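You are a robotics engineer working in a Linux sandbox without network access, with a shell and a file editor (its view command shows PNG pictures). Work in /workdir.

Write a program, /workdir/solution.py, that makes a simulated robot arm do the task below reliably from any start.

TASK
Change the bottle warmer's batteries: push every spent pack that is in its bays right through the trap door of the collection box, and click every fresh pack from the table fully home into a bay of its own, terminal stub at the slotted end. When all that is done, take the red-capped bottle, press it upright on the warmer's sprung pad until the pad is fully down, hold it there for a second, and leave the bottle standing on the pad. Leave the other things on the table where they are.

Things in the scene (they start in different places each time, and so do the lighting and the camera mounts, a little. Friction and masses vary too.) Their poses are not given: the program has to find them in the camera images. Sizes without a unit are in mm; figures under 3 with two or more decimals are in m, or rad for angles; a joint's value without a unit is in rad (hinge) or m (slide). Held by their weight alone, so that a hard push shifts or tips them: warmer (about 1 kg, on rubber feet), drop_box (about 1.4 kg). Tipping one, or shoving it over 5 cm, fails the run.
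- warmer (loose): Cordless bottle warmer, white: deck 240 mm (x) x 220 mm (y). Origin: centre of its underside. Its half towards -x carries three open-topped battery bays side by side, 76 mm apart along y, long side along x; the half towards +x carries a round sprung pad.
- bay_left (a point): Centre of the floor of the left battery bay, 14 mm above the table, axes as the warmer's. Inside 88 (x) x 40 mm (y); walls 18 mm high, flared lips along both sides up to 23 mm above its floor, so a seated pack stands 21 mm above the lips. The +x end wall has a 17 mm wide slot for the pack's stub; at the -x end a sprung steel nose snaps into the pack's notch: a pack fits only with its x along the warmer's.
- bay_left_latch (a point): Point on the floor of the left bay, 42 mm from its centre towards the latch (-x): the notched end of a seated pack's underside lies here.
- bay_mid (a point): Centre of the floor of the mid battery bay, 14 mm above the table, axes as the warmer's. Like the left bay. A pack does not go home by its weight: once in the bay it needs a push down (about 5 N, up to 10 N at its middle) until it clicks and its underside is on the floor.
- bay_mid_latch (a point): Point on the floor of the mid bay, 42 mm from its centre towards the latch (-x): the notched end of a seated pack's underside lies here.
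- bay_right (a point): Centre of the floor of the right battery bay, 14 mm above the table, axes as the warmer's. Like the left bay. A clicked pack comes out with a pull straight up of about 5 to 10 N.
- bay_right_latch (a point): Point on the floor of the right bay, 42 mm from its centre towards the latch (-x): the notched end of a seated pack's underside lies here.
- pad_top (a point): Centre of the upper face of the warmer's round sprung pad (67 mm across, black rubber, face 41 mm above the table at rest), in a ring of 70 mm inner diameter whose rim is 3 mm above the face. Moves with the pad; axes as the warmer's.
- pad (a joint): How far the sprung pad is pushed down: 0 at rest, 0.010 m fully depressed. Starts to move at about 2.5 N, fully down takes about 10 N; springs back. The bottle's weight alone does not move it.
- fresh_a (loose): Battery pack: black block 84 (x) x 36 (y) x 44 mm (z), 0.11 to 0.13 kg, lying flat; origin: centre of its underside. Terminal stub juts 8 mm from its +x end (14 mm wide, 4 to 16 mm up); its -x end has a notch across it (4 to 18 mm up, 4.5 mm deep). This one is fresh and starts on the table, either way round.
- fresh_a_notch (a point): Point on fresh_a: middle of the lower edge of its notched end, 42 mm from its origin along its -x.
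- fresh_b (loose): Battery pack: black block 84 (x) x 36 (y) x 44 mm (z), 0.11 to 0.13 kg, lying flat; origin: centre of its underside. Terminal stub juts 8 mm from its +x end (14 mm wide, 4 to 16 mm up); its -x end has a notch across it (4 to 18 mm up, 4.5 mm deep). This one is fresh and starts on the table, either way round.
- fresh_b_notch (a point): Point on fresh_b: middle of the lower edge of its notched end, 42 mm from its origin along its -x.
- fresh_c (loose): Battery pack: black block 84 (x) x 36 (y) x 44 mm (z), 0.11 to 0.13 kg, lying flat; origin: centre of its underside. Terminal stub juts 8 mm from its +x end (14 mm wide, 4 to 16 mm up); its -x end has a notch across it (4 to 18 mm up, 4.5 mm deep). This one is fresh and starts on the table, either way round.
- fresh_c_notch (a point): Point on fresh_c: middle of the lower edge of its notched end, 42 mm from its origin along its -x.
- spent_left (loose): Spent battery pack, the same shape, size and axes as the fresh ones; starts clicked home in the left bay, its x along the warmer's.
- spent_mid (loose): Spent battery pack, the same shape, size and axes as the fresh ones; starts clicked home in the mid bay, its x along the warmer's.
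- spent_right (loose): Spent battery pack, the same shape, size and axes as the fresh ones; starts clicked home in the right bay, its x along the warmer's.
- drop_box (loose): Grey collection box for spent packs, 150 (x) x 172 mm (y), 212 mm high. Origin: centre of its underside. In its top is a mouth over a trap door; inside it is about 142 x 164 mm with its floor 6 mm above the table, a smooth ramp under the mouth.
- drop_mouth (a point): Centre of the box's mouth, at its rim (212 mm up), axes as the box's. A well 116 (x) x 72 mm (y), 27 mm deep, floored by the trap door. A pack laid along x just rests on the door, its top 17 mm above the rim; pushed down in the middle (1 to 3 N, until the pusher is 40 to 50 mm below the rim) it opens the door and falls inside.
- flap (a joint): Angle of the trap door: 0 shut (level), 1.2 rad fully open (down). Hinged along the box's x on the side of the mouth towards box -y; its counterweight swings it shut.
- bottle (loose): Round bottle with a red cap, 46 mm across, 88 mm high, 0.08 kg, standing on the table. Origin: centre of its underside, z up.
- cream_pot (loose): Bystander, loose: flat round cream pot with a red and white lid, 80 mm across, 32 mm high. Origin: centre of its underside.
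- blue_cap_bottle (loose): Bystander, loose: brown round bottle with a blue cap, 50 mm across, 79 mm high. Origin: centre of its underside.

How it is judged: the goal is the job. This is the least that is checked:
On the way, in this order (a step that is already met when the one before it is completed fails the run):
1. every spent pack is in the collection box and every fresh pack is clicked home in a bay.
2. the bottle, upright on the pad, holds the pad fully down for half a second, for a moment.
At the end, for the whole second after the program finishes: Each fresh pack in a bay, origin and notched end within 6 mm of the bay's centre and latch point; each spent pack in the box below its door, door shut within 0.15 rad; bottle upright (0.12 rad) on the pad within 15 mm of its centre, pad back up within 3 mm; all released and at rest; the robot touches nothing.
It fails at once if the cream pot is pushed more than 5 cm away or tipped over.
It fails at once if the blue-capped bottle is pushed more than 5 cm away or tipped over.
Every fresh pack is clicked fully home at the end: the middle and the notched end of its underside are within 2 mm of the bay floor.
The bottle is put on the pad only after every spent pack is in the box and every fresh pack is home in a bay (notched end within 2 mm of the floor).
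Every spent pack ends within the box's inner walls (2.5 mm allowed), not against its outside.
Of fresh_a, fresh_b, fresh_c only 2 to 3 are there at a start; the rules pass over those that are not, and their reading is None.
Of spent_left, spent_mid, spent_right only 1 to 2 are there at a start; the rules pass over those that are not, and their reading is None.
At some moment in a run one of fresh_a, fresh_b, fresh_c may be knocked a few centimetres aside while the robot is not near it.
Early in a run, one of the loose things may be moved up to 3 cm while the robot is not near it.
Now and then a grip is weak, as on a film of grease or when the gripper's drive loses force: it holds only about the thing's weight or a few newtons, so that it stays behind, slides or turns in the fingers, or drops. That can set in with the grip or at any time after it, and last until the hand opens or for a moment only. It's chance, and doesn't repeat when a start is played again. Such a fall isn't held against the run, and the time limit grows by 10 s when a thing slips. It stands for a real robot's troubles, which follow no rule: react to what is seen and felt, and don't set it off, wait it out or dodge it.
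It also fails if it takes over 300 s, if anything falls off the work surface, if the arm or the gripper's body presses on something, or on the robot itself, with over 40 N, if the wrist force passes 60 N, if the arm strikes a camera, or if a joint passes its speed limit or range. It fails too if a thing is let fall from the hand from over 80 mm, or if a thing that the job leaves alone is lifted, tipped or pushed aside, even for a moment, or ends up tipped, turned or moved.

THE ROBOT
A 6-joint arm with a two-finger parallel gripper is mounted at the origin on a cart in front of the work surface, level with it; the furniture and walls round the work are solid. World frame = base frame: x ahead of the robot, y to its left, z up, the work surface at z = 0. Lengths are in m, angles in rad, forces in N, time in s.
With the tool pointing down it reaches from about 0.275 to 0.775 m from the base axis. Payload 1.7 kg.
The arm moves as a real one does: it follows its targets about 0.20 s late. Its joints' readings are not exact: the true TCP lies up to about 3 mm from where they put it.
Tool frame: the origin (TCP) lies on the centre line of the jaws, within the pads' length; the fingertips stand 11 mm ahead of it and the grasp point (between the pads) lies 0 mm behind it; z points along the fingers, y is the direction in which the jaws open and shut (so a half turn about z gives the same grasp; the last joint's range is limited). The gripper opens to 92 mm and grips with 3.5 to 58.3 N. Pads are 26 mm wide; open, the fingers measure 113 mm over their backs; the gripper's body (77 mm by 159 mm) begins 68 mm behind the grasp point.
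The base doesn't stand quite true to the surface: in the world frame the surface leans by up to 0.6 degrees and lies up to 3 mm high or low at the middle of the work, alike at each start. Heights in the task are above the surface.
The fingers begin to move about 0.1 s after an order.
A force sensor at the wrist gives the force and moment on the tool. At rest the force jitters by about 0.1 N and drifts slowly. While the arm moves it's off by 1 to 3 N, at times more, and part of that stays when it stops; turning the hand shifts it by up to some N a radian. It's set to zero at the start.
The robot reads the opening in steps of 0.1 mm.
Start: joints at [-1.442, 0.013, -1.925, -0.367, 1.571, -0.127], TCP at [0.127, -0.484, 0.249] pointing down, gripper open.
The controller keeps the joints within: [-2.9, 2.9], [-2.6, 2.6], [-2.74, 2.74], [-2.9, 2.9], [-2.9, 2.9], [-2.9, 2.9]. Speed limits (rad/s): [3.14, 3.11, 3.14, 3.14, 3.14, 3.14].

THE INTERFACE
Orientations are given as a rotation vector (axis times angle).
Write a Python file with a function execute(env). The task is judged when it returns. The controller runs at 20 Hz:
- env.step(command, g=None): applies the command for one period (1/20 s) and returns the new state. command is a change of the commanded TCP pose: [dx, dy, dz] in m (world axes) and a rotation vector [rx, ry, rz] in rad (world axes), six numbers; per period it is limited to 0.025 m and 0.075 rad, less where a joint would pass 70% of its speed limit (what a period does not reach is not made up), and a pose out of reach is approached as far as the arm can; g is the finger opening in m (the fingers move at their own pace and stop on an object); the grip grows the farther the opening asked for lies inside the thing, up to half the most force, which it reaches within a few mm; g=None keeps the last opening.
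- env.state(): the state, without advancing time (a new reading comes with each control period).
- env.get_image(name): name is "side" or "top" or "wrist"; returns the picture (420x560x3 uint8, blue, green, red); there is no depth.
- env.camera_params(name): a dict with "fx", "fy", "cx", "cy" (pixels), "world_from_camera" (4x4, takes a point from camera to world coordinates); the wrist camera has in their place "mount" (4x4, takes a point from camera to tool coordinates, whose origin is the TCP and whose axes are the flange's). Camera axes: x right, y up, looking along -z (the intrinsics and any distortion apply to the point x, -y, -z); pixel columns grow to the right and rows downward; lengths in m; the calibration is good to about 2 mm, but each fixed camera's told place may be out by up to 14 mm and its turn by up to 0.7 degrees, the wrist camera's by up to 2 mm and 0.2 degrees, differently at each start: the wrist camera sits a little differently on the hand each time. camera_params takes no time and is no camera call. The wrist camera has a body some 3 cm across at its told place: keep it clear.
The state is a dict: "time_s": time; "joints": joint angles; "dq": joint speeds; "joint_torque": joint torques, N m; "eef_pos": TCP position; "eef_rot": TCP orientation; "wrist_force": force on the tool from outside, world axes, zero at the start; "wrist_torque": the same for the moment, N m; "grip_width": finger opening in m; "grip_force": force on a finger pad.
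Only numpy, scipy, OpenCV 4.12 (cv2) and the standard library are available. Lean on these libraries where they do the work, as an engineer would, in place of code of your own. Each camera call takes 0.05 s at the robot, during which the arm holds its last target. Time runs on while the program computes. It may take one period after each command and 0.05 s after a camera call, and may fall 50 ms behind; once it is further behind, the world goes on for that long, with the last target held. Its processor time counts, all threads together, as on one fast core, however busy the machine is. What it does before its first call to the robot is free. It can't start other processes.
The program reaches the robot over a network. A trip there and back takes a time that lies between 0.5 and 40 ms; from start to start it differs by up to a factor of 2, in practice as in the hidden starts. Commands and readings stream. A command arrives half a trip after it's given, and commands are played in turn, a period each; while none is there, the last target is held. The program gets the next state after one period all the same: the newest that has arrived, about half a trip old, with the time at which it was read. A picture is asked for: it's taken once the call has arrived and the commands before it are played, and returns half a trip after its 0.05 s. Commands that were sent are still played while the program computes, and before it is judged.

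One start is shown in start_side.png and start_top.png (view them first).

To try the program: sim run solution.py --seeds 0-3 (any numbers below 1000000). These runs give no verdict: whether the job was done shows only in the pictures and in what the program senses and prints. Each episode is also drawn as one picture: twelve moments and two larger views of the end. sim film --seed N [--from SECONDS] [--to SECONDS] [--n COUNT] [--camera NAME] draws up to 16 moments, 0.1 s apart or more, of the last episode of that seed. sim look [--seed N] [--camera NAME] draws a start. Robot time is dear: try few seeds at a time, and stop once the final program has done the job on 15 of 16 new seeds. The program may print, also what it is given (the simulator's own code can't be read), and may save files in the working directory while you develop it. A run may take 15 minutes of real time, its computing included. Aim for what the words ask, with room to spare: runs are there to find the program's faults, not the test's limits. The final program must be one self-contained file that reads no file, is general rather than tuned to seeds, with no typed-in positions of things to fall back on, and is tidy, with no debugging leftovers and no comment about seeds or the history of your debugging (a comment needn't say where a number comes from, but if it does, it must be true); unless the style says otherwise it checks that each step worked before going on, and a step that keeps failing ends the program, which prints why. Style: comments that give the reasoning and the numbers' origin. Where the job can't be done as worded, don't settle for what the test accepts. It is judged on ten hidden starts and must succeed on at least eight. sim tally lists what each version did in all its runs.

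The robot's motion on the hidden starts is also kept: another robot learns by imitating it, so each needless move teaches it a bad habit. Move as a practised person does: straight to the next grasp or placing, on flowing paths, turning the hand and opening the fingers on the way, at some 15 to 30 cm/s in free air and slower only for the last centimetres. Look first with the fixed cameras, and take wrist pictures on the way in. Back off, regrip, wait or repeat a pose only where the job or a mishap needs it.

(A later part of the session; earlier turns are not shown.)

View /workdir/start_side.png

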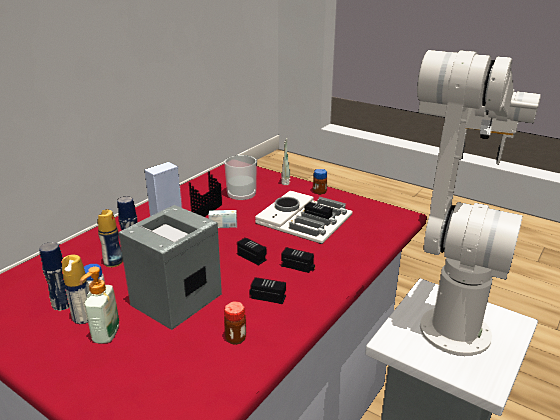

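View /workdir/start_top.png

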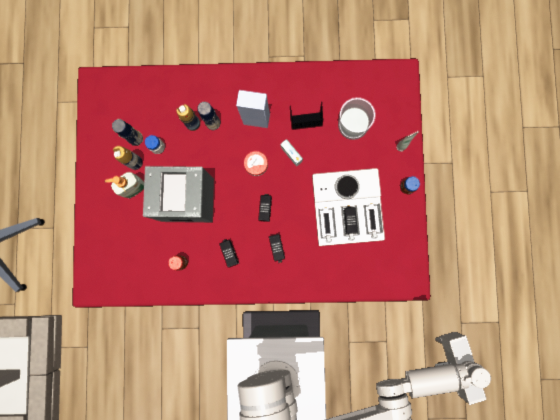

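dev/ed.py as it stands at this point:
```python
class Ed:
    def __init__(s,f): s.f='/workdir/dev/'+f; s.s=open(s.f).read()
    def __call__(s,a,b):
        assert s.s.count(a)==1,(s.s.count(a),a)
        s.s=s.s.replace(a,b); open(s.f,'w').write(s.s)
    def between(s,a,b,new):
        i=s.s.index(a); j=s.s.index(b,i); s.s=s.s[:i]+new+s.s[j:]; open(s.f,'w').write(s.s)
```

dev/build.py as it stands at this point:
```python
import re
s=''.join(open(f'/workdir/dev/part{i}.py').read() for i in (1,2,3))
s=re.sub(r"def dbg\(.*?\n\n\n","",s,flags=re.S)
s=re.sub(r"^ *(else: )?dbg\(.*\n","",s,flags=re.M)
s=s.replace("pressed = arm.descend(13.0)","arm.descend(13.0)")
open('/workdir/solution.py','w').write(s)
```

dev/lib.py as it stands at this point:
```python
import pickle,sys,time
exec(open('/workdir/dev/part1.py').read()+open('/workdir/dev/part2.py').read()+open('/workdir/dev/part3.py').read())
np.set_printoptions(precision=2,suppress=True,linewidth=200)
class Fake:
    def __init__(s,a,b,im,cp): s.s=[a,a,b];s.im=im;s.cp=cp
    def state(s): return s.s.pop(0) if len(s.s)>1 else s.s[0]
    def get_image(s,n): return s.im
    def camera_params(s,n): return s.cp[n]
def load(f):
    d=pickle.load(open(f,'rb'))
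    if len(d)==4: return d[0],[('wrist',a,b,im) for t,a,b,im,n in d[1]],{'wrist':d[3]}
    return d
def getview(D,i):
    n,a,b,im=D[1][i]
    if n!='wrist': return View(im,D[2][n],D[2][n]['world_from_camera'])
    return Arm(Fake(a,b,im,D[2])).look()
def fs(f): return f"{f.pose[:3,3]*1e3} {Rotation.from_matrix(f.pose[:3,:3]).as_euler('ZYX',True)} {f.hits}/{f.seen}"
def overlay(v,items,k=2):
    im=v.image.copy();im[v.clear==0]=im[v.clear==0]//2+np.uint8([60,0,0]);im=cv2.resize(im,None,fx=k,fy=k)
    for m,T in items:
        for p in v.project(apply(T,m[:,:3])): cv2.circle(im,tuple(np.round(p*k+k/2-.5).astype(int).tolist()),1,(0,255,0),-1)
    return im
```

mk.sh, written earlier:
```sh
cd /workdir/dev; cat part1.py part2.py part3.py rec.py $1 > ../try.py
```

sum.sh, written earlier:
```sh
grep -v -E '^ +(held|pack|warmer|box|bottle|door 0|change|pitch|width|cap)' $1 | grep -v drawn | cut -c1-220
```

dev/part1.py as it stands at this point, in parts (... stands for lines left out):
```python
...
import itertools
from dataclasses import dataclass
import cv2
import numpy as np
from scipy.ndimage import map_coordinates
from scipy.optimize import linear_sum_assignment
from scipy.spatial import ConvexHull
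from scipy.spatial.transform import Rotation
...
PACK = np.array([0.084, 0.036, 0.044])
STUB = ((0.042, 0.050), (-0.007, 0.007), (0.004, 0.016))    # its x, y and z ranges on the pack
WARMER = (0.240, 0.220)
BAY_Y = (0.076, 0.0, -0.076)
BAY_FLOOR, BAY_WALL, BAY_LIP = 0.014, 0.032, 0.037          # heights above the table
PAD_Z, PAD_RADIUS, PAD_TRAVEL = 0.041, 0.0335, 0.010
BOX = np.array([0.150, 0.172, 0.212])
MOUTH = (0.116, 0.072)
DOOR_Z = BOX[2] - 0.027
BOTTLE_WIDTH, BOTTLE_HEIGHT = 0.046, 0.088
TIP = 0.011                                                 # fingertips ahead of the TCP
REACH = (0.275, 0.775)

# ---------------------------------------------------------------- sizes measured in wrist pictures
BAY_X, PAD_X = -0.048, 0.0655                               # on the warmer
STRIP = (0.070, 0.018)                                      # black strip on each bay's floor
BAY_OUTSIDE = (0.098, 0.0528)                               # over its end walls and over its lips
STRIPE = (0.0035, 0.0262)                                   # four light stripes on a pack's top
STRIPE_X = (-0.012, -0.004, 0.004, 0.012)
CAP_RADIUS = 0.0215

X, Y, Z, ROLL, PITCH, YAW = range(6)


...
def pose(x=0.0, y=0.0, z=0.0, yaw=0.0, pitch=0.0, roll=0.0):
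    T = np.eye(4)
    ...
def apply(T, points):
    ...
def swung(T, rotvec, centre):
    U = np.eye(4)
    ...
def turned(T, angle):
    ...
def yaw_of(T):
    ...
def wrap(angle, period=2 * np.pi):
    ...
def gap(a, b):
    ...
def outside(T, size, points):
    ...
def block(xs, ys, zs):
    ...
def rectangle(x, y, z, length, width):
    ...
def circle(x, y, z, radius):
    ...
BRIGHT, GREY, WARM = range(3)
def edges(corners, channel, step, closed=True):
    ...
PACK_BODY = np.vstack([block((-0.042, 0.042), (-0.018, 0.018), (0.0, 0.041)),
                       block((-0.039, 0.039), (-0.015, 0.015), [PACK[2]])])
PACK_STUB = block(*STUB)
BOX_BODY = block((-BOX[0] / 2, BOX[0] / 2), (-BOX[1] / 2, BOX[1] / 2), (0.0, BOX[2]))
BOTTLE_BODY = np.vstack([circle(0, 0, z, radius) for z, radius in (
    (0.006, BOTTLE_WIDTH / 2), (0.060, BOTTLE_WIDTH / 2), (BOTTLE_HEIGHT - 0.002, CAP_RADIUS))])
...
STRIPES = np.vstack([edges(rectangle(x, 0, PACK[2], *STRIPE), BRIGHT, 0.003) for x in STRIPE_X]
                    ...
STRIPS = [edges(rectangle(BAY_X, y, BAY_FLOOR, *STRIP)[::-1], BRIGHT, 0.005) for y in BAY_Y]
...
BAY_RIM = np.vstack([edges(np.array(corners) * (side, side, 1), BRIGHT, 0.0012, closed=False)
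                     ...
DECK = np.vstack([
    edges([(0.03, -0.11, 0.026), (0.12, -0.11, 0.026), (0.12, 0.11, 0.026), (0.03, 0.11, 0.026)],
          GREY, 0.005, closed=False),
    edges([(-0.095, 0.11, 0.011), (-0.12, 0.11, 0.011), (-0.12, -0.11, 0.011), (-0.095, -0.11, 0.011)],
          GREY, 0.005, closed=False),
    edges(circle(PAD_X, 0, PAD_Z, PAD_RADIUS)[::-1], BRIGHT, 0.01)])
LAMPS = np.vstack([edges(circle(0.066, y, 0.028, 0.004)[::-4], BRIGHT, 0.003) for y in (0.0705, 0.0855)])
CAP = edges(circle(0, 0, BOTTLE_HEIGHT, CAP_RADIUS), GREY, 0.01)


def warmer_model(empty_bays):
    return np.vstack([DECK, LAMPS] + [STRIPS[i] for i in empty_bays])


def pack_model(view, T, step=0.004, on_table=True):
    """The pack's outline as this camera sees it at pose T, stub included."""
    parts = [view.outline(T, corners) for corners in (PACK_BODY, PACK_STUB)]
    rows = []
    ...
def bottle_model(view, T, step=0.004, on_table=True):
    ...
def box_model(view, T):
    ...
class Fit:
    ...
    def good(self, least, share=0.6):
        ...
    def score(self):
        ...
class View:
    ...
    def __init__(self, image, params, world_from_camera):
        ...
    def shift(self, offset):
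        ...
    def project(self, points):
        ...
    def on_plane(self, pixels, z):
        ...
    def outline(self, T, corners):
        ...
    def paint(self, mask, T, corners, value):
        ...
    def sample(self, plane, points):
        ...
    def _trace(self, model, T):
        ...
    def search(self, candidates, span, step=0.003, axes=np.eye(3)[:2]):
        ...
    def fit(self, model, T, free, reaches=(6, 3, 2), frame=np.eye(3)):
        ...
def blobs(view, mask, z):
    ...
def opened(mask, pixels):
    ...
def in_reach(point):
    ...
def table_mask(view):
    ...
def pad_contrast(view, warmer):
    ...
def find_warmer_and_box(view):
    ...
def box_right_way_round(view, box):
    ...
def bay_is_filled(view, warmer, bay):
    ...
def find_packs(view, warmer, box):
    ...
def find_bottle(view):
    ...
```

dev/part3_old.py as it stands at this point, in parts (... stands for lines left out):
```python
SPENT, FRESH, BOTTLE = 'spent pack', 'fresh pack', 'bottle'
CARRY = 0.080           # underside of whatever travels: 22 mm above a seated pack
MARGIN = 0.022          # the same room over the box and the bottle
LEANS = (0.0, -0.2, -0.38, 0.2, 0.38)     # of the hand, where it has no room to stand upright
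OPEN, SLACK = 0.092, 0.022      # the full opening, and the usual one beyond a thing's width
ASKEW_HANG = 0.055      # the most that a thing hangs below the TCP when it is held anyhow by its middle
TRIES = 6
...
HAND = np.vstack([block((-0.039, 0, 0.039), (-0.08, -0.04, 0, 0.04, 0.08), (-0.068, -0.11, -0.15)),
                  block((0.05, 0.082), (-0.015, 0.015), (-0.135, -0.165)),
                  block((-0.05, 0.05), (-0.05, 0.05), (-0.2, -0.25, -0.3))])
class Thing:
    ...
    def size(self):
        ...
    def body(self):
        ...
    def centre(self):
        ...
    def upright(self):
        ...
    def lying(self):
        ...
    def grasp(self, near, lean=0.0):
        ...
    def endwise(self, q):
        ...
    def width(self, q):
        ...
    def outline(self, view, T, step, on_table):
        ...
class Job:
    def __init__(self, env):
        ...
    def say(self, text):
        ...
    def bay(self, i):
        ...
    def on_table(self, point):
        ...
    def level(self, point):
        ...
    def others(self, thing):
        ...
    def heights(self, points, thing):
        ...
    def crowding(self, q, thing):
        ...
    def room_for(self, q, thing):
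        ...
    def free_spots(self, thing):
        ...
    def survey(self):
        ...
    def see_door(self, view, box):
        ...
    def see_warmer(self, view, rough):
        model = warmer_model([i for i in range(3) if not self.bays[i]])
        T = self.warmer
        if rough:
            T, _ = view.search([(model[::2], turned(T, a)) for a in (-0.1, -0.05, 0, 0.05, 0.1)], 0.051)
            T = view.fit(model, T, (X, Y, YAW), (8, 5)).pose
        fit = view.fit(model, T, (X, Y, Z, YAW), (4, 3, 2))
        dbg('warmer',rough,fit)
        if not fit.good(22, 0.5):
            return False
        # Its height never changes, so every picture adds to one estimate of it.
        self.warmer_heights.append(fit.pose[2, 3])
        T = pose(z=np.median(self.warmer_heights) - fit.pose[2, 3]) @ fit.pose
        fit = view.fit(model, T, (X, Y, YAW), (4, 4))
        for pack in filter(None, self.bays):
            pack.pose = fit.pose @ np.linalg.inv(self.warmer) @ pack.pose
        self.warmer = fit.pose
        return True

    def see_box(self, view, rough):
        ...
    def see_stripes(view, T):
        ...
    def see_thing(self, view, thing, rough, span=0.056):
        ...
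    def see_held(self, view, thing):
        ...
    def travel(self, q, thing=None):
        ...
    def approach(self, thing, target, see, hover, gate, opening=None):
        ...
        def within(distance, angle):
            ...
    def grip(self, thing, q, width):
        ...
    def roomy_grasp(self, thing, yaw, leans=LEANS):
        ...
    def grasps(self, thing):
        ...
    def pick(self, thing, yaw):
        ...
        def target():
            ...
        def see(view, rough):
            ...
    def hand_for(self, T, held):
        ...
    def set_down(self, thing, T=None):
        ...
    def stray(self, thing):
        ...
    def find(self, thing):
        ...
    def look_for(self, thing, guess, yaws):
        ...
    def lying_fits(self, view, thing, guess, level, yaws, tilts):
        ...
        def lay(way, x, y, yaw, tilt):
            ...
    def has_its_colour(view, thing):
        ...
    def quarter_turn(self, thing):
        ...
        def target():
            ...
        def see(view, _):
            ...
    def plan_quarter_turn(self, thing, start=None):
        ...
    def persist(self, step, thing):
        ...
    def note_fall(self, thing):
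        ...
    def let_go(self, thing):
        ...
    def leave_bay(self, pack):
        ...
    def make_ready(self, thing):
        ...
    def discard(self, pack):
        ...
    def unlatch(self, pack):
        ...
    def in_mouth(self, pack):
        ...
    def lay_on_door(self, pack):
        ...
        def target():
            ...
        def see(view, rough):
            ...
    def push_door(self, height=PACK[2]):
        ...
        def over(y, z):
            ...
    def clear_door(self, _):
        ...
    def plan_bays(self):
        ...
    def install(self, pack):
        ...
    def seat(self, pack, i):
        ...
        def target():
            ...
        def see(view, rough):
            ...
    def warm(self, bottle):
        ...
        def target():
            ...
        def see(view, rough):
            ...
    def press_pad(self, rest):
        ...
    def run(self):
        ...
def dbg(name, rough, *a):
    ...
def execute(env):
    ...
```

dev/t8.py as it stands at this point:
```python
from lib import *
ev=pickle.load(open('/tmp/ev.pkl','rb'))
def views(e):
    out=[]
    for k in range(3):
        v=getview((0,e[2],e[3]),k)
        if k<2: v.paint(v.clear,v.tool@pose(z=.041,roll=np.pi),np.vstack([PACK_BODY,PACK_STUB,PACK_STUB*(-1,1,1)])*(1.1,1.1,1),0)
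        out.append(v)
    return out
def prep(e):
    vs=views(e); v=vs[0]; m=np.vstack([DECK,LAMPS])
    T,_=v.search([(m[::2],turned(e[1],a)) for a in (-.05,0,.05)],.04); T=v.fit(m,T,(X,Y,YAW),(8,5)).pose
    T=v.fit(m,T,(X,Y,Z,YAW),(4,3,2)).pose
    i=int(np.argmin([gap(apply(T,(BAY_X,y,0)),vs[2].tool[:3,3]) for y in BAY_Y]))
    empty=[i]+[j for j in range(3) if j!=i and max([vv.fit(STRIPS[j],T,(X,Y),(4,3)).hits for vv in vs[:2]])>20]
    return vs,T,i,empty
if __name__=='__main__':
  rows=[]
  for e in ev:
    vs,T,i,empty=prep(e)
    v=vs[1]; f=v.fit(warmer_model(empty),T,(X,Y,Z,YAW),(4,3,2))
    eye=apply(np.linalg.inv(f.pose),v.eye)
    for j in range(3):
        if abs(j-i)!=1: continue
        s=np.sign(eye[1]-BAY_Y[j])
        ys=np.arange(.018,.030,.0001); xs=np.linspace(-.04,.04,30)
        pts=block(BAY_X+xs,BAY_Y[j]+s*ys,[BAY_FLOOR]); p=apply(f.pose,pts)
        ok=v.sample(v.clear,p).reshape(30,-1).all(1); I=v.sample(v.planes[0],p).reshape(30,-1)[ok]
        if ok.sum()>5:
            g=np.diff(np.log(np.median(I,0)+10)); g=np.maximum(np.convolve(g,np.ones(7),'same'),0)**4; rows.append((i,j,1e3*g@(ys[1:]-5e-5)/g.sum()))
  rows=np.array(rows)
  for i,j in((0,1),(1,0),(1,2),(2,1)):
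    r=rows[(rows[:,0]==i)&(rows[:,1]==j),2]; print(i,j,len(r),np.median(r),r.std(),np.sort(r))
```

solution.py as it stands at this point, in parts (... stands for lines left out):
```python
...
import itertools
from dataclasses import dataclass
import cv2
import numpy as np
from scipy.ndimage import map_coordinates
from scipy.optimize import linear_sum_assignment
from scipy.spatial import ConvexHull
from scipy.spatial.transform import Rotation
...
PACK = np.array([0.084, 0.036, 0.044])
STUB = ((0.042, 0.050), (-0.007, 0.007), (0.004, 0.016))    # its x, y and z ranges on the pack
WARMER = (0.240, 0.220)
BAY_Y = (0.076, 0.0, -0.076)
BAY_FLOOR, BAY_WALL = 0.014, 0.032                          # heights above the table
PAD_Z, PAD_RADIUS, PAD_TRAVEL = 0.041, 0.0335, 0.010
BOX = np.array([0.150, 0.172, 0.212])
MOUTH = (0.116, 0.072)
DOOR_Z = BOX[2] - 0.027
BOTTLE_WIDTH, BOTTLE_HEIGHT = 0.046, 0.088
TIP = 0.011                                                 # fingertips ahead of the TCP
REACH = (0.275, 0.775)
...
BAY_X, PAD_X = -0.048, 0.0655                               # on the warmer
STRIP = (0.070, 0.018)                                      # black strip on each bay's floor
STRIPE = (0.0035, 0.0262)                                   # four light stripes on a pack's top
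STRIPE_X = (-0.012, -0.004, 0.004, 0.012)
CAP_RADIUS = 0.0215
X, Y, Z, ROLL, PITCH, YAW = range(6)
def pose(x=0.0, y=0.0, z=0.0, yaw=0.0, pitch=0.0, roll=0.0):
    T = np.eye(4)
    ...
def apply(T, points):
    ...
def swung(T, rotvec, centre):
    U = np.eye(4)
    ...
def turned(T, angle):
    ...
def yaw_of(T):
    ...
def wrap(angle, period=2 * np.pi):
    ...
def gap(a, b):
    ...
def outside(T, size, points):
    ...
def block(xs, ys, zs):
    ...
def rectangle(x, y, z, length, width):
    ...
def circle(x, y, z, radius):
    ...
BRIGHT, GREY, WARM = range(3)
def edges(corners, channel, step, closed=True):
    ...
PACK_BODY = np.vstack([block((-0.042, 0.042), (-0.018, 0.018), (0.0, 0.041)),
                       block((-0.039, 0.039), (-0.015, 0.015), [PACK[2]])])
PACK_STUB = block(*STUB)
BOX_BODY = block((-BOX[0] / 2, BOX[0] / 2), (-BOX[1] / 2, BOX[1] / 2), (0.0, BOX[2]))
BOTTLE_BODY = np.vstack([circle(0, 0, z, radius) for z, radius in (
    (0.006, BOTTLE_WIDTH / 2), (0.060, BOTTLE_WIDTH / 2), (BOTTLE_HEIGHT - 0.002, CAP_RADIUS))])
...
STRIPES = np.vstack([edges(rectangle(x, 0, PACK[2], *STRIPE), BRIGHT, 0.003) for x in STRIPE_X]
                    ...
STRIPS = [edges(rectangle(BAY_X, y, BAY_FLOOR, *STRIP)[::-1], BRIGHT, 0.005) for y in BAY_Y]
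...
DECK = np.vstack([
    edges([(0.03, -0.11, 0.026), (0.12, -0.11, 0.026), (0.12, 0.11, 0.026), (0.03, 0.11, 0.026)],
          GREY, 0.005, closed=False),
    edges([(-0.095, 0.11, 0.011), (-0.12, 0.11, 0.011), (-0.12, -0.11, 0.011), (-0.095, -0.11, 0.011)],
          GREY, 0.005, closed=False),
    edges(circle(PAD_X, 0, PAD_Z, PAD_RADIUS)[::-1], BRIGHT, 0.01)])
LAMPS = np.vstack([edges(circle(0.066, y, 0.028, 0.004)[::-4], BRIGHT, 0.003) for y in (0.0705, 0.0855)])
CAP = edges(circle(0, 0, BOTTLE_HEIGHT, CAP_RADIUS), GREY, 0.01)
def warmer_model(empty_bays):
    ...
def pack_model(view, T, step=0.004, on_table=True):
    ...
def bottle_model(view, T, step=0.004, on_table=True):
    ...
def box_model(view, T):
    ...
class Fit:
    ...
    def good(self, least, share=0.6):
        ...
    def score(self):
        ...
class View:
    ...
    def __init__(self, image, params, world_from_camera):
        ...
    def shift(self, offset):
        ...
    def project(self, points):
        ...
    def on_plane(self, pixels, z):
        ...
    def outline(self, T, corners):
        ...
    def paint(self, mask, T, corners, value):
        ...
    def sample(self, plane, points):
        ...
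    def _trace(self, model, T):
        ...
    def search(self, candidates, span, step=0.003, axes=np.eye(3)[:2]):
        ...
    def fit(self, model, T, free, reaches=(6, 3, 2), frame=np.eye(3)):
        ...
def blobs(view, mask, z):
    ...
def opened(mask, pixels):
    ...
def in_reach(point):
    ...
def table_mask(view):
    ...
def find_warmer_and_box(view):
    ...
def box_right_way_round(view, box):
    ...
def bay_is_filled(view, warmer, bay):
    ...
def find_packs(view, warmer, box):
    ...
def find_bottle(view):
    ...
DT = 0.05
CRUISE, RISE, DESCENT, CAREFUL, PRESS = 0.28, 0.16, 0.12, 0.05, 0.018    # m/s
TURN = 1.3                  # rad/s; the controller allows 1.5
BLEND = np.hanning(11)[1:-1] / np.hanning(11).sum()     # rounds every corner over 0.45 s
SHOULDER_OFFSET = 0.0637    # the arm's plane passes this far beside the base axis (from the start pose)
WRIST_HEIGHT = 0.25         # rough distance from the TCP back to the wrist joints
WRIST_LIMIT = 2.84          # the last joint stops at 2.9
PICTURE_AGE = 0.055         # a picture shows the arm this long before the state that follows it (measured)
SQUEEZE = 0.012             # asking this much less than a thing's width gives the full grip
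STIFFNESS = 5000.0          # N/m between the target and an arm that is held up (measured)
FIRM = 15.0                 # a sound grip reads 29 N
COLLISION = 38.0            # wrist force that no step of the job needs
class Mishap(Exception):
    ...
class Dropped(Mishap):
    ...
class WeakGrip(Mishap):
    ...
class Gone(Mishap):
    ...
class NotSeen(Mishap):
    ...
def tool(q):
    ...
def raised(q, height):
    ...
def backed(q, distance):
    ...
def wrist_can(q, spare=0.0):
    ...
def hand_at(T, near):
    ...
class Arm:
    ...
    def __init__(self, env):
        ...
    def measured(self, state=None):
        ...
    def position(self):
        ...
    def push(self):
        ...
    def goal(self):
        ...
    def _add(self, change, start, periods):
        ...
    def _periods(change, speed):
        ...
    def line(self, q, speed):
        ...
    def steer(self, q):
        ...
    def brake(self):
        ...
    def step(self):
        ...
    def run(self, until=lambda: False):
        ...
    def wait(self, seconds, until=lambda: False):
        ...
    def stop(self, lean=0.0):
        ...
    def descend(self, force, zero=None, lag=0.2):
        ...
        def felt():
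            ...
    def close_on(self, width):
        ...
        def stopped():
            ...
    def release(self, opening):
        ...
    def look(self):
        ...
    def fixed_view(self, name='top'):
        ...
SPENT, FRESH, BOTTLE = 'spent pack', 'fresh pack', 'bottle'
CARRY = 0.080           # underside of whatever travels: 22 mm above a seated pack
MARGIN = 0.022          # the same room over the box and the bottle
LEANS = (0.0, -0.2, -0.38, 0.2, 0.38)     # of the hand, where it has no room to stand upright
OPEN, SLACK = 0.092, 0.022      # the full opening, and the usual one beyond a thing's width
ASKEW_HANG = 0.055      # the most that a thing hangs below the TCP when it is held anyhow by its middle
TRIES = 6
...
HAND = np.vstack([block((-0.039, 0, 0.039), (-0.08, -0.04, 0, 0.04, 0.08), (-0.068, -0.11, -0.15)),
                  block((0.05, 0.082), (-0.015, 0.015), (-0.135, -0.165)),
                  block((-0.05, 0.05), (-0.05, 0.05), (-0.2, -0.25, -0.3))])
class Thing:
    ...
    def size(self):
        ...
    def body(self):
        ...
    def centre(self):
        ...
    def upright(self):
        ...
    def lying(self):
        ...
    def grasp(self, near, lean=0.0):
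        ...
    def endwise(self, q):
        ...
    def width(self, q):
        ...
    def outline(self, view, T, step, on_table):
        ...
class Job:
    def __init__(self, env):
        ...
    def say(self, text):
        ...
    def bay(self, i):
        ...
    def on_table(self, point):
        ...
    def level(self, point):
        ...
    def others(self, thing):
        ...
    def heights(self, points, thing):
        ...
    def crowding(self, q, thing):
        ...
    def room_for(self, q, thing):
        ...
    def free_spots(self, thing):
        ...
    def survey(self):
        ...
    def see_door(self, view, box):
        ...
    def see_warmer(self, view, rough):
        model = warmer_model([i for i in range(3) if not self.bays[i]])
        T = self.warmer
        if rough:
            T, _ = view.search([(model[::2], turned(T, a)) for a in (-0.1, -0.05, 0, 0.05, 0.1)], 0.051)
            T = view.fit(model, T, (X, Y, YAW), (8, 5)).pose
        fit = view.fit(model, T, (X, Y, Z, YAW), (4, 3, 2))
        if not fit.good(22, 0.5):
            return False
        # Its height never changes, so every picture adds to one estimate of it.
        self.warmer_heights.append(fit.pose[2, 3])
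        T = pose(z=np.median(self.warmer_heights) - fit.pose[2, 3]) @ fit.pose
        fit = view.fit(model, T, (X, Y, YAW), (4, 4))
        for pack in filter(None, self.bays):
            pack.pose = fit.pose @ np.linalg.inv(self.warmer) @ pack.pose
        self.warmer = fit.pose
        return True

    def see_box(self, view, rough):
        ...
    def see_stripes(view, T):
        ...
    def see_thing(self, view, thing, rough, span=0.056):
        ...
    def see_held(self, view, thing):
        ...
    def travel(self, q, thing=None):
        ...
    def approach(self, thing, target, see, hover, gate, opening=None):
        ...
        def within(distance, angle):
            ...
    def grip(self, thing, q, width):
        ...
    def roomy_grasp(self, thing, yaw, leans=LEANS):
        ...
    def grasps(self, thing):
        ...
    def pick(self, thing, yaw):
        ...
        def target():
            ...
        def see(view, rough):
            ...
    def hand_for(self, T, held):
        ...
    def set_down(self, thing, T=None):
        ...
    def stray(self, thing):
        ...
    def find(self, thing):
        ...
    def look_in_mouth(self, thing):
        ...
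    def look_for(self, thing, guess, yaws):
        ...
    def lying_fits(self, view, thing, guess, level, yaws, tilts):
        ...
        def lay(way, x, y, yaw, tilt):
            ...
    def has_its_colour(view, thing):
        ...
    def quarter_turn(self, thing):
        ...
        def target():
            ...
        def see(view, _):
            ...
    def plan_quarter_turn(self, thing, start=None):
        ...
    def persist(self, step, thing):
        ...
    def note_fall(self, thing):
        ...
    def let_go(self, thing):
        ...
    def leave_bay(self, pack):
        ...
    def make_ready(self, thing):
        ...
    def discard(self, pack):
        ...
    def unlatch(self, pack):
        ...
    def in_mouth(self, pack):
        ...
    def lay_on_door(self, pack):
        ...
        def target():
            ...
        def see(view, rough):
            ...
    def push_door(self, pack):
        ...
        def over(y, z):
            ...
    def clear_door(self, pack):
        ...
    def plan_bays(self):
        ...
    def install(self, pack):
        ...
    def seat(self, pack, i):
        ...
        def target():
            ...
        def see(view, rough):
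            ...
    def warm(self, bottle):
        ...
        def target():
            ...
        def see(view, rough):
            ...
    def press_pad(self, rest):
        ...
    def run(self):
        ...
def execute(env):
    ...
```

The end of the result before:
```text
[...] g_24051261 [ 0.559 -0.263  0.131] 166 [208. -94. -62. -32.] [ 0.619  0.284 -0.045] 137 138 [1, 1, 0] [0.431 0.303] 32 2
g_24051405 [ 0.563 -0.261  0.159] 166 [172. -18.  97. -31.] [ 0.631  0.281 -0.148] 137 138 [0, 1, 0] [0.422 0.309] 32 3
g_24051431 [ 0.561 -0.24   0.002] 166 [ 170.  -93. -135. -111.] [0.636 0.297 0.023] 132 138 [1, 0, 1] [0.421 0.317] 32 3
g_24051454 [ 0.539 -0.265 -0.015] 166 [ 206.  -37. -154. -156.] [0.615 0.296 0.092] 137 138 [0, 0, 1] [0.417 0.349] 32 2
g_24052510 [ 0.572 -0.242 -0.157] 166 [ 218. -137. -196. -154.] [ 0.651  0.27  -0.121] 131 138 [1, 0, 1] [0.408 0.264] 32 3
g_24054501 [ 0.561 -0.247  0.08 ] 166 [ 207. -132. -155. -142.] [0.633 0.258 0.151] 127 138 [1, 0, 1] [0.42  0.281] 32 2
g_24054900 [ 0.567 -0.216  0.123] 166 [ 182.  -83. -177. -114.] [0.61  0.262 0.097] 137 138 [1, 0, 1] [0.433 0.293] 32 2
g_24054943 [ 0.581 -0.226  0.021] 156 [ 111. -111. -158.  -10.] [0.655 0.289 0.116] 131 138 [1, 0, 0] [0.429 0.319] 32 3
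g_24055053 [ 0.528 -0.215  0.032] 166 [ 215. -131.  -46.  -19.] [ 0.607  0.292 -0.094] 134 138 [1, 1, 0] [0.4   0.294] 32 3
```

```bash
cd /workdir/dev; cat > t14.py <<'E'
from part1 import *
import pickle,glob
ims=[]
for f in sorted(glob.glob('../data/g_*.pkl')):
    d=pickle.load(open(f,'rb'))
    v=View(d['top'],d['top_p'],d['top_p']['world_from_camera'])
    w,b=find_warmer_and_box(v); im=d['top'].copy()
    for p in find_packs(v,w.pose,b.pose): cv2.circle(im,tuple(v.project(apply(p,[.07,0,.02])).astype(int).tolist()),2,(0,255,255),-1)
    for k in range(3):
        if bay_is_filled(v,w.pose,k): cv2.circle(im,tuple(v.project(apply(w.pose,[-.135,BAY_Y[k],.02])).astype(int).tolist()),3,(0,255,0),-1)
    ims.append(im[140:300,140:420])
cv2.imwrite('/tmp/m0.png',np.vstack([np.hstack(ims[7*r:7*r+7]) for r in range(7)]))
E
python3 t14.py; sh mk.sh; cd ..; (cat try.py; cat <<'E'

_sb=Job.see_bay; _B=[(0,-.003),(-.003,0),(.002,.0025)]
def _biased(self,view,i):
    _sb(self,view,i)
    if abs(apply(np.linalg.inv(self.bay(i)), view.eye)[1]) < 0.02: self.move_warmer(pose(*_B[sum(1 for p in self.bays if p and p.kind==FRESH)]))
Job.see_bay=_biased
E
) > tryA.py; (sim run try.py --seeds 300 > log1.txt 2>&1 & sim run try.py --seeds 306 > log2.txt 2>&1 & sim run tryA.py --seeds 304 > log3.txt 2>&1; wait); for i in 1 2 3; do sh dev/sum.sh log$i.txt; done
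```

View /tmp/m0.png

```text
seed 300: ran (55.68 s, 0.27 s of it while the program computed)
  peaks (forces smoothed over 0.04 s; joint_speed as a share of its limit): {'wrist_N': 24.87, 'joint_speed': 0.39}
  printed:
      0.3 s  2 spent and 2 fresh packs
          door depth 0 45.00000000000007
     12.1 s  pushed a spent pack through the door
          rim 0 [0.1 0.3 0. ] [-0.   0.1  0. ] 103/104
          rim 0 [0.2 0.5 0. ] [0.  0.1 0. ] 35/35
          press 1 [-9.1  3.5 14.5] 0.08267715757283994
          seat 0 [-40.   -0.7   0.6  44.   -0.9   0.6]
     21.6 s  clicked a fresh pack home
          door depth 0 45.000000000000014
     33.9 s  pushed a spent pack through the door
          rim 0 [0.9 1.2 0. ] [-0.   0.1 -0. ] 65/65
          press 1 [-3.3  2.  16.2] -0.7973393733458554
          seat 0 [-40.4  -0.5  -0.6  43.6  -0.9  -0.6]
     42.1 s  clicked a fresh pack home
          pad 0 16.71339576978684 -8.164782222696342
     54.2 s  the bottle stands on the pad
    /workdir/data/r_24518200.pkl
1 run
seed 306: ran (53.92 s, 0.32 s of it while the program computed)
  peaks (forces smoothed over 0.04 s; joint_speed as a share of its limit): {'wrist_N': 28.85, 'joint_speed': 0.37}
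  printed:
      0.2 s  2 spent and 2 fresh packs
      3.9 s  the grip is weak; taking hold again
          door depth 0 45.00000000000015
     12.6 s  pushed a spent pack through the door
          rim 0 [0.1 0.7 0. ] [-0.   0.1 -0. ] 61/62
          press 1 [-4.6  1.2 14.2] 0.5417449975919225
          seat 0 [-41.   -1.3   0.7  43.   -1.    0.7]
     20.8 s  clicked a fresh pack home
          door depth 0 45.000000000000014
     31.0 s  pushed a spent pack through the door
          rim 0 [0.2 0.1 0. ] [-0.   0.1 -0. ] 105/113
          rim 0 [0.4 0.8 0. ] [ 0.   0.1 -0. ] 33/33
          press 1 [-4.1  1.8 17.1] -0.300172080192139
          seat 0 [-40.7  -1.4  -0.2  43.3  -1.1  -0.2]
     40.2 s  clicked a fresh pack home
          pad 0 15.566161417205194 -8.28730424809547
     52.4 s  the bottle stands on the pad
    /workdir/data/r_24516875.pkl
1 run
seed 304: ran (67.23 s, 0.43 s of it while the program computed)
  peaks (forces smoothed over 0.04 s; joint_speed as a share of its limit): {'wrist_N': 45.19, 'joint_speed': 0.36}
  printed:
      0.3 s  1 spent and 3 fresh packs
          door depth 0 44.999999999999986
     12.0 s  pushed a spent pack through the door
     15.4 s  fresh pack: the grip has gone weak
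     15.8 s  fresh pack: it slipped out of the fingers
          rim 0 [-0.3  0.4  0. ] [-0.   0.1 -0. ] 61/61
          press 1 [-5.9  6.7 16.5] 15.042463476195346
     21.2 s  the pack has caught on a wall of the bay
          wall 0 [  6.3 -23.3]
          rim 0 [0.4 0.  0. ] [ 0.   0.1 -0. ] 53/53
          rim 0 [0.7 0.1 0. ] [0.  0.1 0. ] 53/53
     22.9 s  fresh pack: the hand ran into something
     23.0 s  fresh pack: the hand ran into something
          rim 0 [0.1 0.8 0. ] [-0.   0.1  0. ] 76/76
          press 1 [-6.2  9.8 19. ] 16.952129475810317
     32.3 s  the pack has caught on a wall of the bay
          wall 0 [ 10.4 -18.9]
          rim 0 [-0.   0.8  0. ] [-0.   0.1 -0. ] 53/53
          rim 0 [-0.2  0.5  0. ] [-0.   0.1 -0. ] 53/53
          press 1 [-9.5 13.2 34.8] 17.420246985649506
     33.9 s  the pack has caught on a wall of the bay
          wall 0 [ 13.7 -15.5]
          rim 0 [0.1 0.5 0. ] [ 0.   0.1 -0. ] 53/53
          rim 0 [0.2 0.4 0. ] [-0.   0.1 -0. ] 53/53
          press 1 [-11.8  10.4  31.9] 0.7508887443725548
          seat 0 [-41.2  -0.3   1.   42.8   0.3   1. ]
     37.0 s  clicked a fresh pack home
          rim 0 [0.  0.4 0. ] [ 0.   0.1 -0. ] 68/69
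          press 1 [-8.6  3.7 20.6] -1.8496167794172376
          seat 0 [-40.7  -1.1  -1.1  43.3  -0.7  -1.1]
     44.8 s  clicked a fresh pack home
          rim 0 [0.2 0.2 0. ] [0.  0.1 0. ] 111/119
          rim 0 [0.4 0.7 0. ] [0.  0.1 0. ] 53/76
          press 1 [-11.5   6.5  21.2] 0.2649942857030213
          seat 0 [-41.4  -0.8   0.4  42.6  -1.1   0.4]
     53.6 s  clicked a fresh pack home
          pad 0 17.391068297832383 -8.746891696773604
     65.7 s  the bottle stands on the pad
    /workdir/data/r_24541141.pkl
1 run
```

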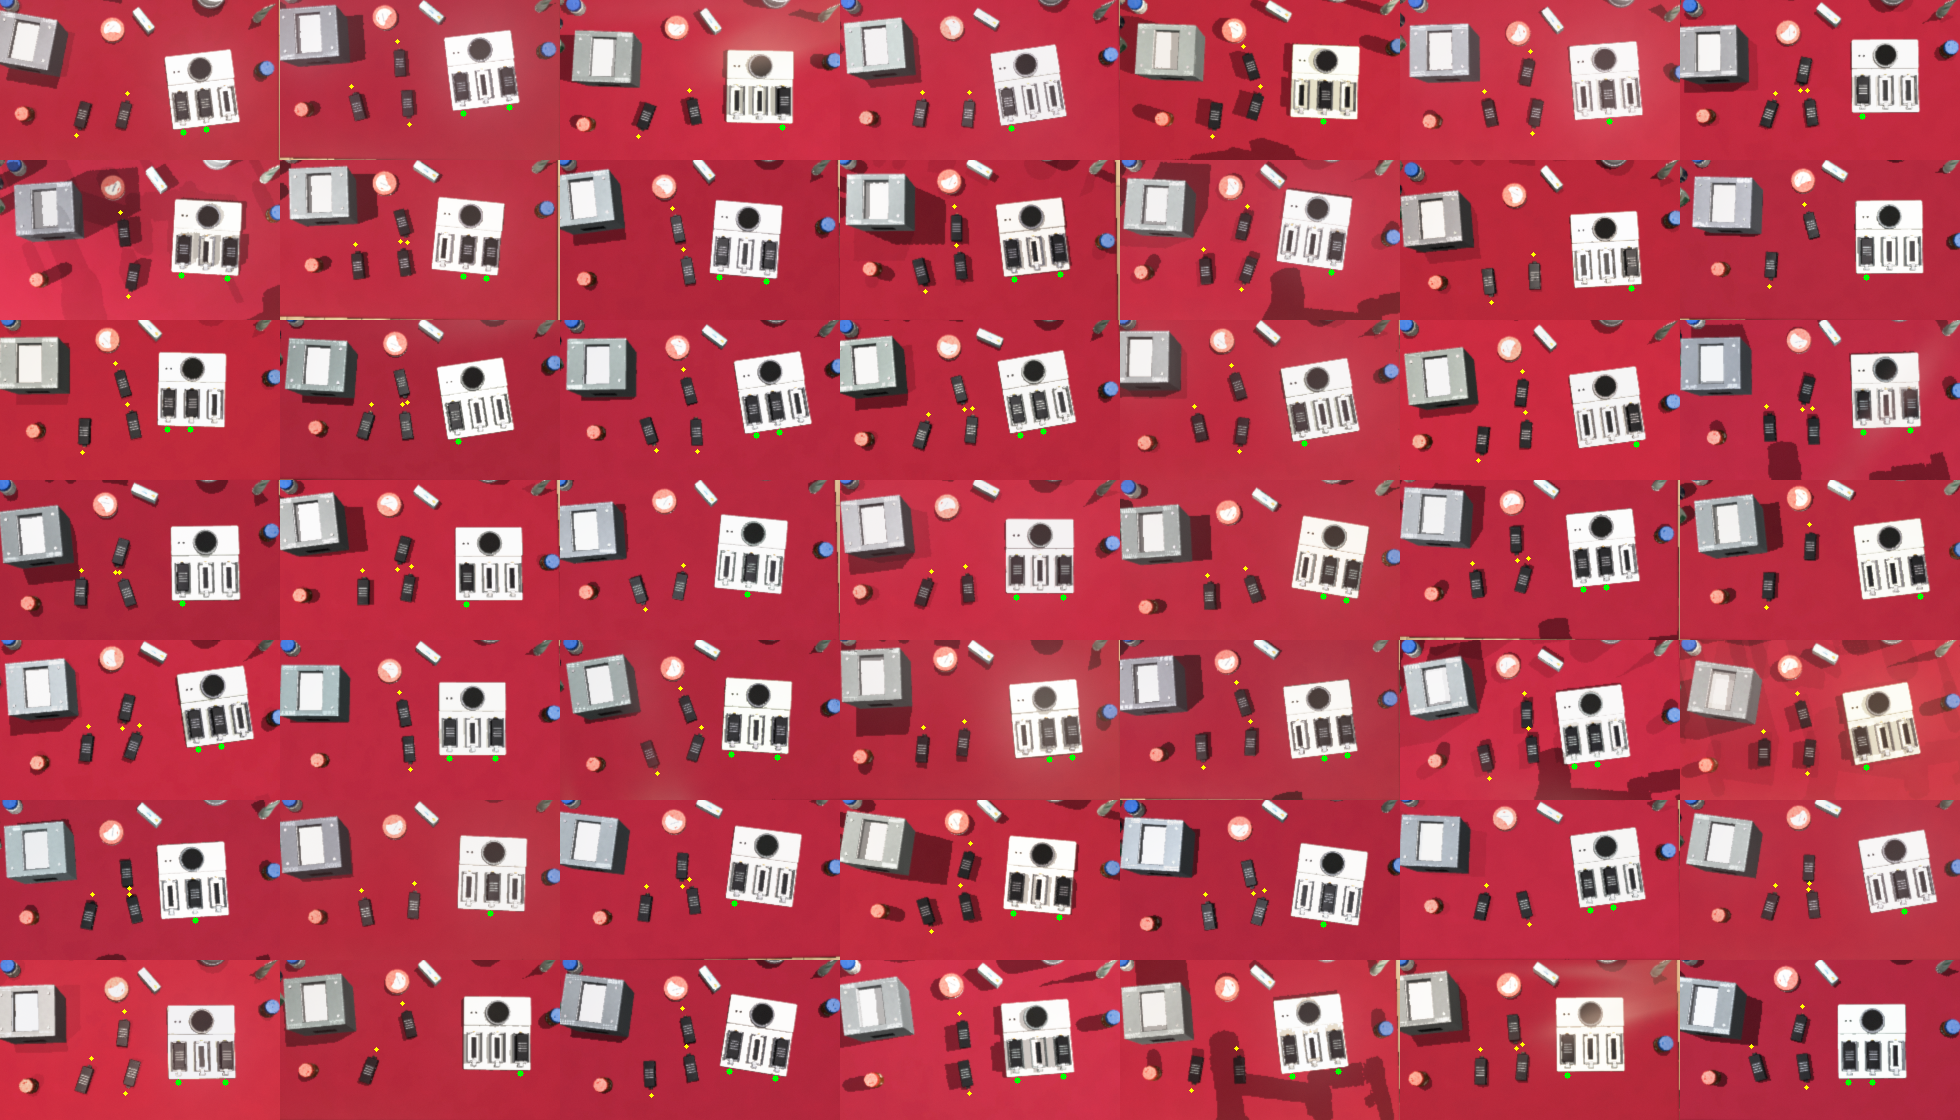

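```bash
cd /workdir/dev; python3 - <<'E'
from ed import Ed
r=Ed('part3.py')
r('''            nudge[:2] -= 0.0012 * wall / np.linalg.norm(wall)
''','''            nudge[:2] -= 0.0015 * wall / np.linalg.norm(wall)
            arm.line(raised(home, 0.034), CAREFUL)
            arm.run()
''')
E
sh mk.sh; python3 build.py; cd ..; (cat try.py; cat <<'E'

_sb=Job.see_bay; _B=[(0,-.003),(0,.0035),(-.004,0)]
def _biased(self,view,i):
    _sb(self,view,i)
    if abs(apply(np.linalg.inv(self.bay(i)), view.eye)[1]) < 0.02: self.move_warmer(pose(*_B[sum(1 for p in self.bays if p and p.kind==FRESH)]))
Job.see_bay=_biased
E
) > tryA.py; sim run tryA.py --seeds 304 > log3.txt 2>&1; sh dev/sum.sh log3.txt | grep -v rim; python3 -m pyflakes solution.py;  awk 'length>120{print FNR": "length": "$0}' solution.py
```

```text
seed 304: ran (118.44 s, 0.2 s of it while the program computed)
  peaks (forces smoothed over 0.04 s; joint_speed as a share of its limit): {'wrist_N': 30.82, 'joint_speed': 0.35}
  printed:
      0.2 s  1 spent and 3 fresh packs
          door depth 0 45.00000000000004
     11.9 s  pushed a spent pack through the door
          press 1 [-7.2  9.2 22.1] 14.775293031996165
     18.5 s  the pack has caught on a wall of the bay
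          wall 0 [ -0.2 -15.6]
          press 1 [-5.7  6.6 15.1] 14.9530562618298
     20.7 s  the pack has caught on a wall of the bay
          wall 0 [  9.1 -16.3]
          press 1 [-7.6  3.  12.9] -2.689430026466412
          seat 0 [-41.6   2.3  -1.9  42.4   2.6  -1.9]
     24.4 s  clicked a fresh pack home
          press 1 [-10.    1.7  18.4] -1.6376734784586677
          seat 0 [-41.   -0.3  -1.   43.   -0.6  -1. ]
     31.7 s  clicked a fresh pack home
          press 1 [ 5.1  2.7 12.9] 11.938633031558378
     39.8 s  the pack has caught on a wall of the bay
          wall 0 [-67.8   4.5]
     43.2 s  fresh pack: the wrist camera does not find what it is heading for
          press 1 [ 5.4  5.  13.1] 11.925821525513664
     51.9 s  the pack has caught on a wall of the bay
          wall 0 [-46.6 -25.6]
     55.7 s  fresh pack: the wrist camera does not find what it is heading for
          press 1 [ 4.5  3.2 12.6] 13.623687068409538
     64.0 s  the pack has caught on a wall of the bay
          wall 0 [-40.8   9.9]
          press 1 [-3.5  3.2 14.2] 22.794122549899182
     66.5 s  the pack has caught on a wall of the bay
          wall 0 [23.3 -1.2]
          press 1 [-4.3  4.3 18.2] 23.28425159347905
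     69.2 s  the pack has caught on a wall of the bay
          wall 0 [26.7  4.3]
     69.9 s  fresh pack: it does not go into the bay
          press 1 [ 5.5  2.8 13.1] 12.783381697595797
     79.0 s  the pack has caught on a wall of the bay
          wall 0 [-48.3 -11.8]
          press 1 [-3.1  3.2 12.8] 23.269849747791874
     83.1 s  the pack has caught on a wall of the bay
          wall 0 [32.9  5.8]
          press 1 [ 2.5  3.4 11.9] 14.22303305814853
     86.1 s  the pack has caught on a wall of the bay
          wall 0 [ -3.2 -25.9]
     87.0 s  fresh pack: it does not go into the bay
          press 1 [ 5.4  4.1 12.9] 12.994457157747163
     95.2 s  the pack has caught on a wall of the bay
          wall 0 [-33.7  -9.2]
          press 1 [-3.8  2.9 14.1] 22.67549040013671
     97.7 s  the pack has caught on a wall of the bay
          wall 0 [35.6 12.6]
          press 1 [-4.1  3.9 16.7] 23.13506694640774
    100.3 s  the pack has caught on a wall of the bay
          wall 0 [33.2 -2.7]
    101.0 s  fresh pack: it does not go into the bay
          press 1 [ 3.2  1.6 10.9] 14.013817159595474
    110.2 s  the pack has caught on a wall of the bay
          wall 0 [-32.4  -2.3]
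          press 1 [-2.5  3.  12.8] 23.269496397796985
    112.7 s  the pack has caught on a wall of the bay
          wall 0 [23.   0.6]
          press 1 [ 4.6  2.5 12.3] 12.603264802326846
    115.7 s  the pack has caught on a wall of the bay
          wall 0 [-18.8  -3.9]
    116.6 s  fresh pack: it does not go into the bay
    Stopped: the fresh pack failed 6 times
    /workdir/data/r_24721644.pkl
1 run
```

```bash
cd /workdir; sed -n '/ 64.0 s/,/ 69.9 s/p' log3.txt; sed -n '/ 39.8 s/,/ 43.2 s/p' log3.txt; python3 - <<'E'
import pickle
log,pics,cp=pickle.load(open('data/r_24721644.pkl','rb'))
print([(i,round(p[2]['time_s'],1)) for i,p in enumerate(pics) if 38<p[2]['time_s']<44 or 62<p[2]['time_s']<70])
E
```

```text
     64.0 s  the pack has caught on a wall of the bay
          wall 0 [-40.8   9.9]
          pitch 0 5.9 96 120 0.24 0.03
          held 0 [  3.6   1.6 -41.2] [179.9   5.8  -0.2] 101/101
          warmer 1 [ 551.4 -190.9    1.9] [3.2 0.1 0. ] 39/45
          rim 0 [0.3 2.4 0. ] [-0.   0.1  0. ] 28/64
          pitch 0 -0.1 101 101 0.03 0.03
          held 0 [  3.6   1.6 -41.2] [179.9   5.8  -0.2] 101/101
          warmer 0 [ 551.1 -190.7    2.1] [3.3 0.1 0. ] 35/40
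          rim 0 [0.5 2.1 0. ] [-0.   0.1  0. ] 26/51
          change 0 [-0.1  0.1  0.   1.2  0. ]
          press 1 [-3.5  3.2 14.2] 22.794122549899182
     66.5 s  the pack has caught on a wall of the bay
          wall 0 [23.3 -1.2]
          pitch 0 -0.2 101 101 0.04 0.04
          held 0 [  3.6   1.6 -41.2] [180.    5.8  -0.2] 101/101
          warmer 1 [ 553.9 -240.4    2. ] [3.3 0.1 0. ] 46/81
          pitch 0 0.1 101 101 0.04 0.04
          held 0 [  3.6   1.6 -41.1] [179.9   5.8  -0.2] 101/101
          warmer 0 [ 553.9 -242.1    2.3] [3.3 0.1 0. ] 31/43
          rim 0 [ 1.  -0.3  0. ] [0.  0.1 0. ] 9/55
          change 0 [-3.9 -1.8 -0.   0.8 -0. ]
          press 1 [-4.3  4.3 18.2] 23.28425159347905
     69.2 s  the pack has caught on a wall of the bay
          wall 0 [26.7  4.3]
     69.9 s  fresh pack: it does not go into the bay
     39.8 s  the pack has caught on a wall of the bay
          wall 0 [-67.8   4.5]
          pitch 0 8.2 96 120 0.25 0.03
          held 0 [  5.2   1.5 -40.1] [180.    8.2  -0.1] 102/102
          warmer 1 [ 552.6 -211.5    2.1] [ 3.3  0.1 -0. ] 40/42
          rim 0 [-0.   0.4  0. ] [-0.   0.1  0. ] 10/10
          pitch 0 0.1 102 102 0.05 0.05
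          held 0 [  5.2   1.5 -40. ] [180.    8.2  -0.1] 102/102
          warmer 0 [ 549.7 -213.2    2.4] [2.3 0.1 0. ] 11/41
          change 0 [ 0.   0.  -0.  -0.4  0. ]
          pitch 0 0.1 102 102 0.05 0.04
          held 0 [  5.2   1.5 -40.1] [180.    8.2  -0.1] 102/102
          warmer 1 [ 550.7 -190.7    2. ] [3.4 0.1 0. ] 40/46
          rim 0 [1.2 2.1 0. ] [ 0.   0.1 -0. ] 46/67
          change 0 [-1.8 20.8  0.   1.5  0. ]
          pitch 0 0.1 102 102 0.04 0.04
          held 0 [  5.2   1.5 -40. ] [180.    8.2  -0.1] 102/102
          warmer 0 [ 548.9 -190.8    2.3] [4.5 0.1 0. ] 17/40
          change 0 [ 0.   0.  -0.1  0.7  0. ]
     43.2 s  fresh pack: the wrist camera does not find what it is heading for
[(30, 38.2), (31, 40.8), (32, 41.4), (33, 41.9), (34, 42.8), (47, 62.3), (48, 62.6), (49, 65.0), (50, 65.6), (51, 67.2), (52, 68.3)]
```

```bash
cd /workdir/dev; python3 - <<'E'
from ed import Ed
r=Ed('part1.py')
r('''def warmer_model(empty_bays):
    return np.vstack([DECK, LAMPS] + [STRIPS[i] for i in empty_bays])
''','''def warmer_model(view, T, empty_bays):
    """Deck, empty bays' strips, and the bays' sides unless a pack in them may hide them."""
    eye = apply(np.linalg.inv(T), view.eye)
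    rows = [DECK, LAMPS] + [STRIPS[i] for i in empty_bays]
    for y, side in itertools.product(BAY_Y, (-1, 1)):
        beside = side * (eye[1] - y)
        if beside > -0.02:      # from above the lip is the outline, from farther out the wall's foot
            half, z = (BAY_FOOT / 2, BAY_FLOOR) if beside > 0.045 else (BAY_OUTSIDE[1] / 2, BAY_LIP)
            ends = [(BAY_X + side * x, y + side * half, z) for x in (-0.047, 0.047)]
            rows.append(edges(ends, BRIGHT, 0.006, closed=False))
    return np.vstack(rows)
''')
r('''STRIPE = (0.0035''','''BAY_FOOT = 0.049                                            # over its side walls
STRIPE = (0.0035''')
r=Ed('part3.py')
r.between("        model = warmer_model([i","        dbg('warmer'",'''        empty = [i for i in range(3) if not self.bays[i]]
        starts = [self.warmer]
        if rough:       # it may have been moved, or be known only from the top camera
            model = warmer_model(view, self.warmer, empty)
            T, _ = view.search([(model[::2], turned(self.warmer, a)) for a in (-0.1, -0.05, 0, 0.05, 0.1)], 0.051)
            starts.append(view.fit(model, T, (X, Y, YAW), (8, 5)).pose)
        fit = max((view.fit(warmer_model(view, T, empty), T, (X, Y, Z, YAW), (4, 3, 2)) for T in starts),
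                  key=lambda fit: fit.score)
''')
r('''        fit = view.fit(model, T, (X, Y, YAW), (4, 4))
        self.move_warmer''','''        fit = view.fit(warmer_model(view, T, empty), T, (X, Y, YAW), (4, 4))
        self.move_warmer''')
E
cat > t15.py <<'E'
import lib
from t8 import *
lib.dbg=lambda *a:None
rng=np.random.default_rng(0)
def old_prep(e):
    vs=views(e); v=vs[0]; m=np.vstack([DECK,LAMPS])
    return prep(e)
def job(W,empty):
    j=Job.__new__(Job); j.warmer=W; j.bays=[None if k in empty else Thing(FRESH,np.eye(4)) for k in range(3)]; j.warmer_heights=[W[2,3]]; return j
def masked(D,k):
    u=getview(D,k); h=Job.see_stripes(u,u.tool@pose(z=.041,roll=np.pi)); H=h.pose if h else u.tool@pose(z=.041,roll=np.pi)
    for H in(H,turned(H,np.pi)):
      for part in (PACK_BODY,PACK_STUB): u.paint(u.clear,H,part*(1.03,1.05,1),0)
    return u
bad=0;n=0;sh=[];tt=[]
for e in ev:
    vs,T,i,empty=prep(e); D=(0,e[2],e[3])
    for k in(0,1):
        v=masked(D,k)
        ref=job(T,empty); ok=ref.see_warmer(v,False)
        f=v.fit(warmer_model(v,ref.warmer,empty),ref.warmer,(X,Y,Z,YAW),(4,3,2)); sh.append(f.hits/f.seen)
        for _ in range(3):
            a=rng.uniform(0,6.3); j=job(turned(pose(.035*np.cos(a),.035*np.sin(a))@T,rng.uniform(-.06,.06)),empty)
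            t=time.process_time(); s=j.see_warmer(v,True); tt.append(time.process_time()-t); err=gap(j.bay(i)[:3,3],ref.bay(i)[:3,3]); n+=1
            if not s or err>.002: bad+=1; print(e[0][-12:],i,k,empty,ok,s,round(err*1e3,1))
print(bad,n,np.percentile(sh,[0,5,50]),np.mean(tt))
D=load('../data/r_24721644.pkl')
for k in(30,31,32,33,34,47,48,49,50,51,52):
    v=masked(D,k)
    out=[]
    for dy in(0,.03,-.03):
        j=job(pose(.552,-.2405+dy,.002,np.radians(3.3)),[1]); s=j.see_warmer(v,True); out+=[s,j.warmer[:2,3]*1e3]
    print(k,*out)
E
sed -i 's/warmer_model(empty)/warmer_model(v,T,empty)/' t8.py; python3 t15.py
```

```text
21708818.pkl 1 0 [1, 0] True True 5.5
21708818.pkl 1 0 [1, 0] True True 5.5
21708818.pkl 1 0 [1, 0] True True 5.5
23167393.pkl 0 1 [0, 1] True True 77.5
4 366 [0.49 0.66 0.86] 0.06512356573224053
30 True [ 552.59 -211.22] True [ 552.59 -211.22] True [ 553.54 -227.09]
31 True [ 552.59 -211.77] True [ 552.59 -211.77] True [ 555.83 -269.51]
32 True [ 552.32 -211.73] True [ 552.32 -211.73] False [ 552.  -270.5]
33 True [ 551.95 -211.65] True [ 551.95 -211.64] True [ 553.23 -226.35]
34 True [ 551.86 -211.92] True [ 551.87 -211.89] True [ 555.64 -269.7 ]
47 True [ 552.43 -213.09] True [ 552.43 -213.09] True [ 556.78 -288.42]
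48 True [ 552.55 -211.73] True [ 552.55 -211.73] True [ 555.92 -270.15]
49 True [ 552.59 -211.76] True [ 552.59 -211.75] True [ 555.86 -269.5 ]
50 True [ 552.4  -211.78] True [ 552.4  -211.78] True [ 555.88 -269.69]
51 True [ 552.23 -211.83] True [ 552.23 -211.82] True [ 555.79 -269.65]
52 True [ 552.16 -211.34] True [ 552.16 -211.34] True [ 555.43 -262.69]
```

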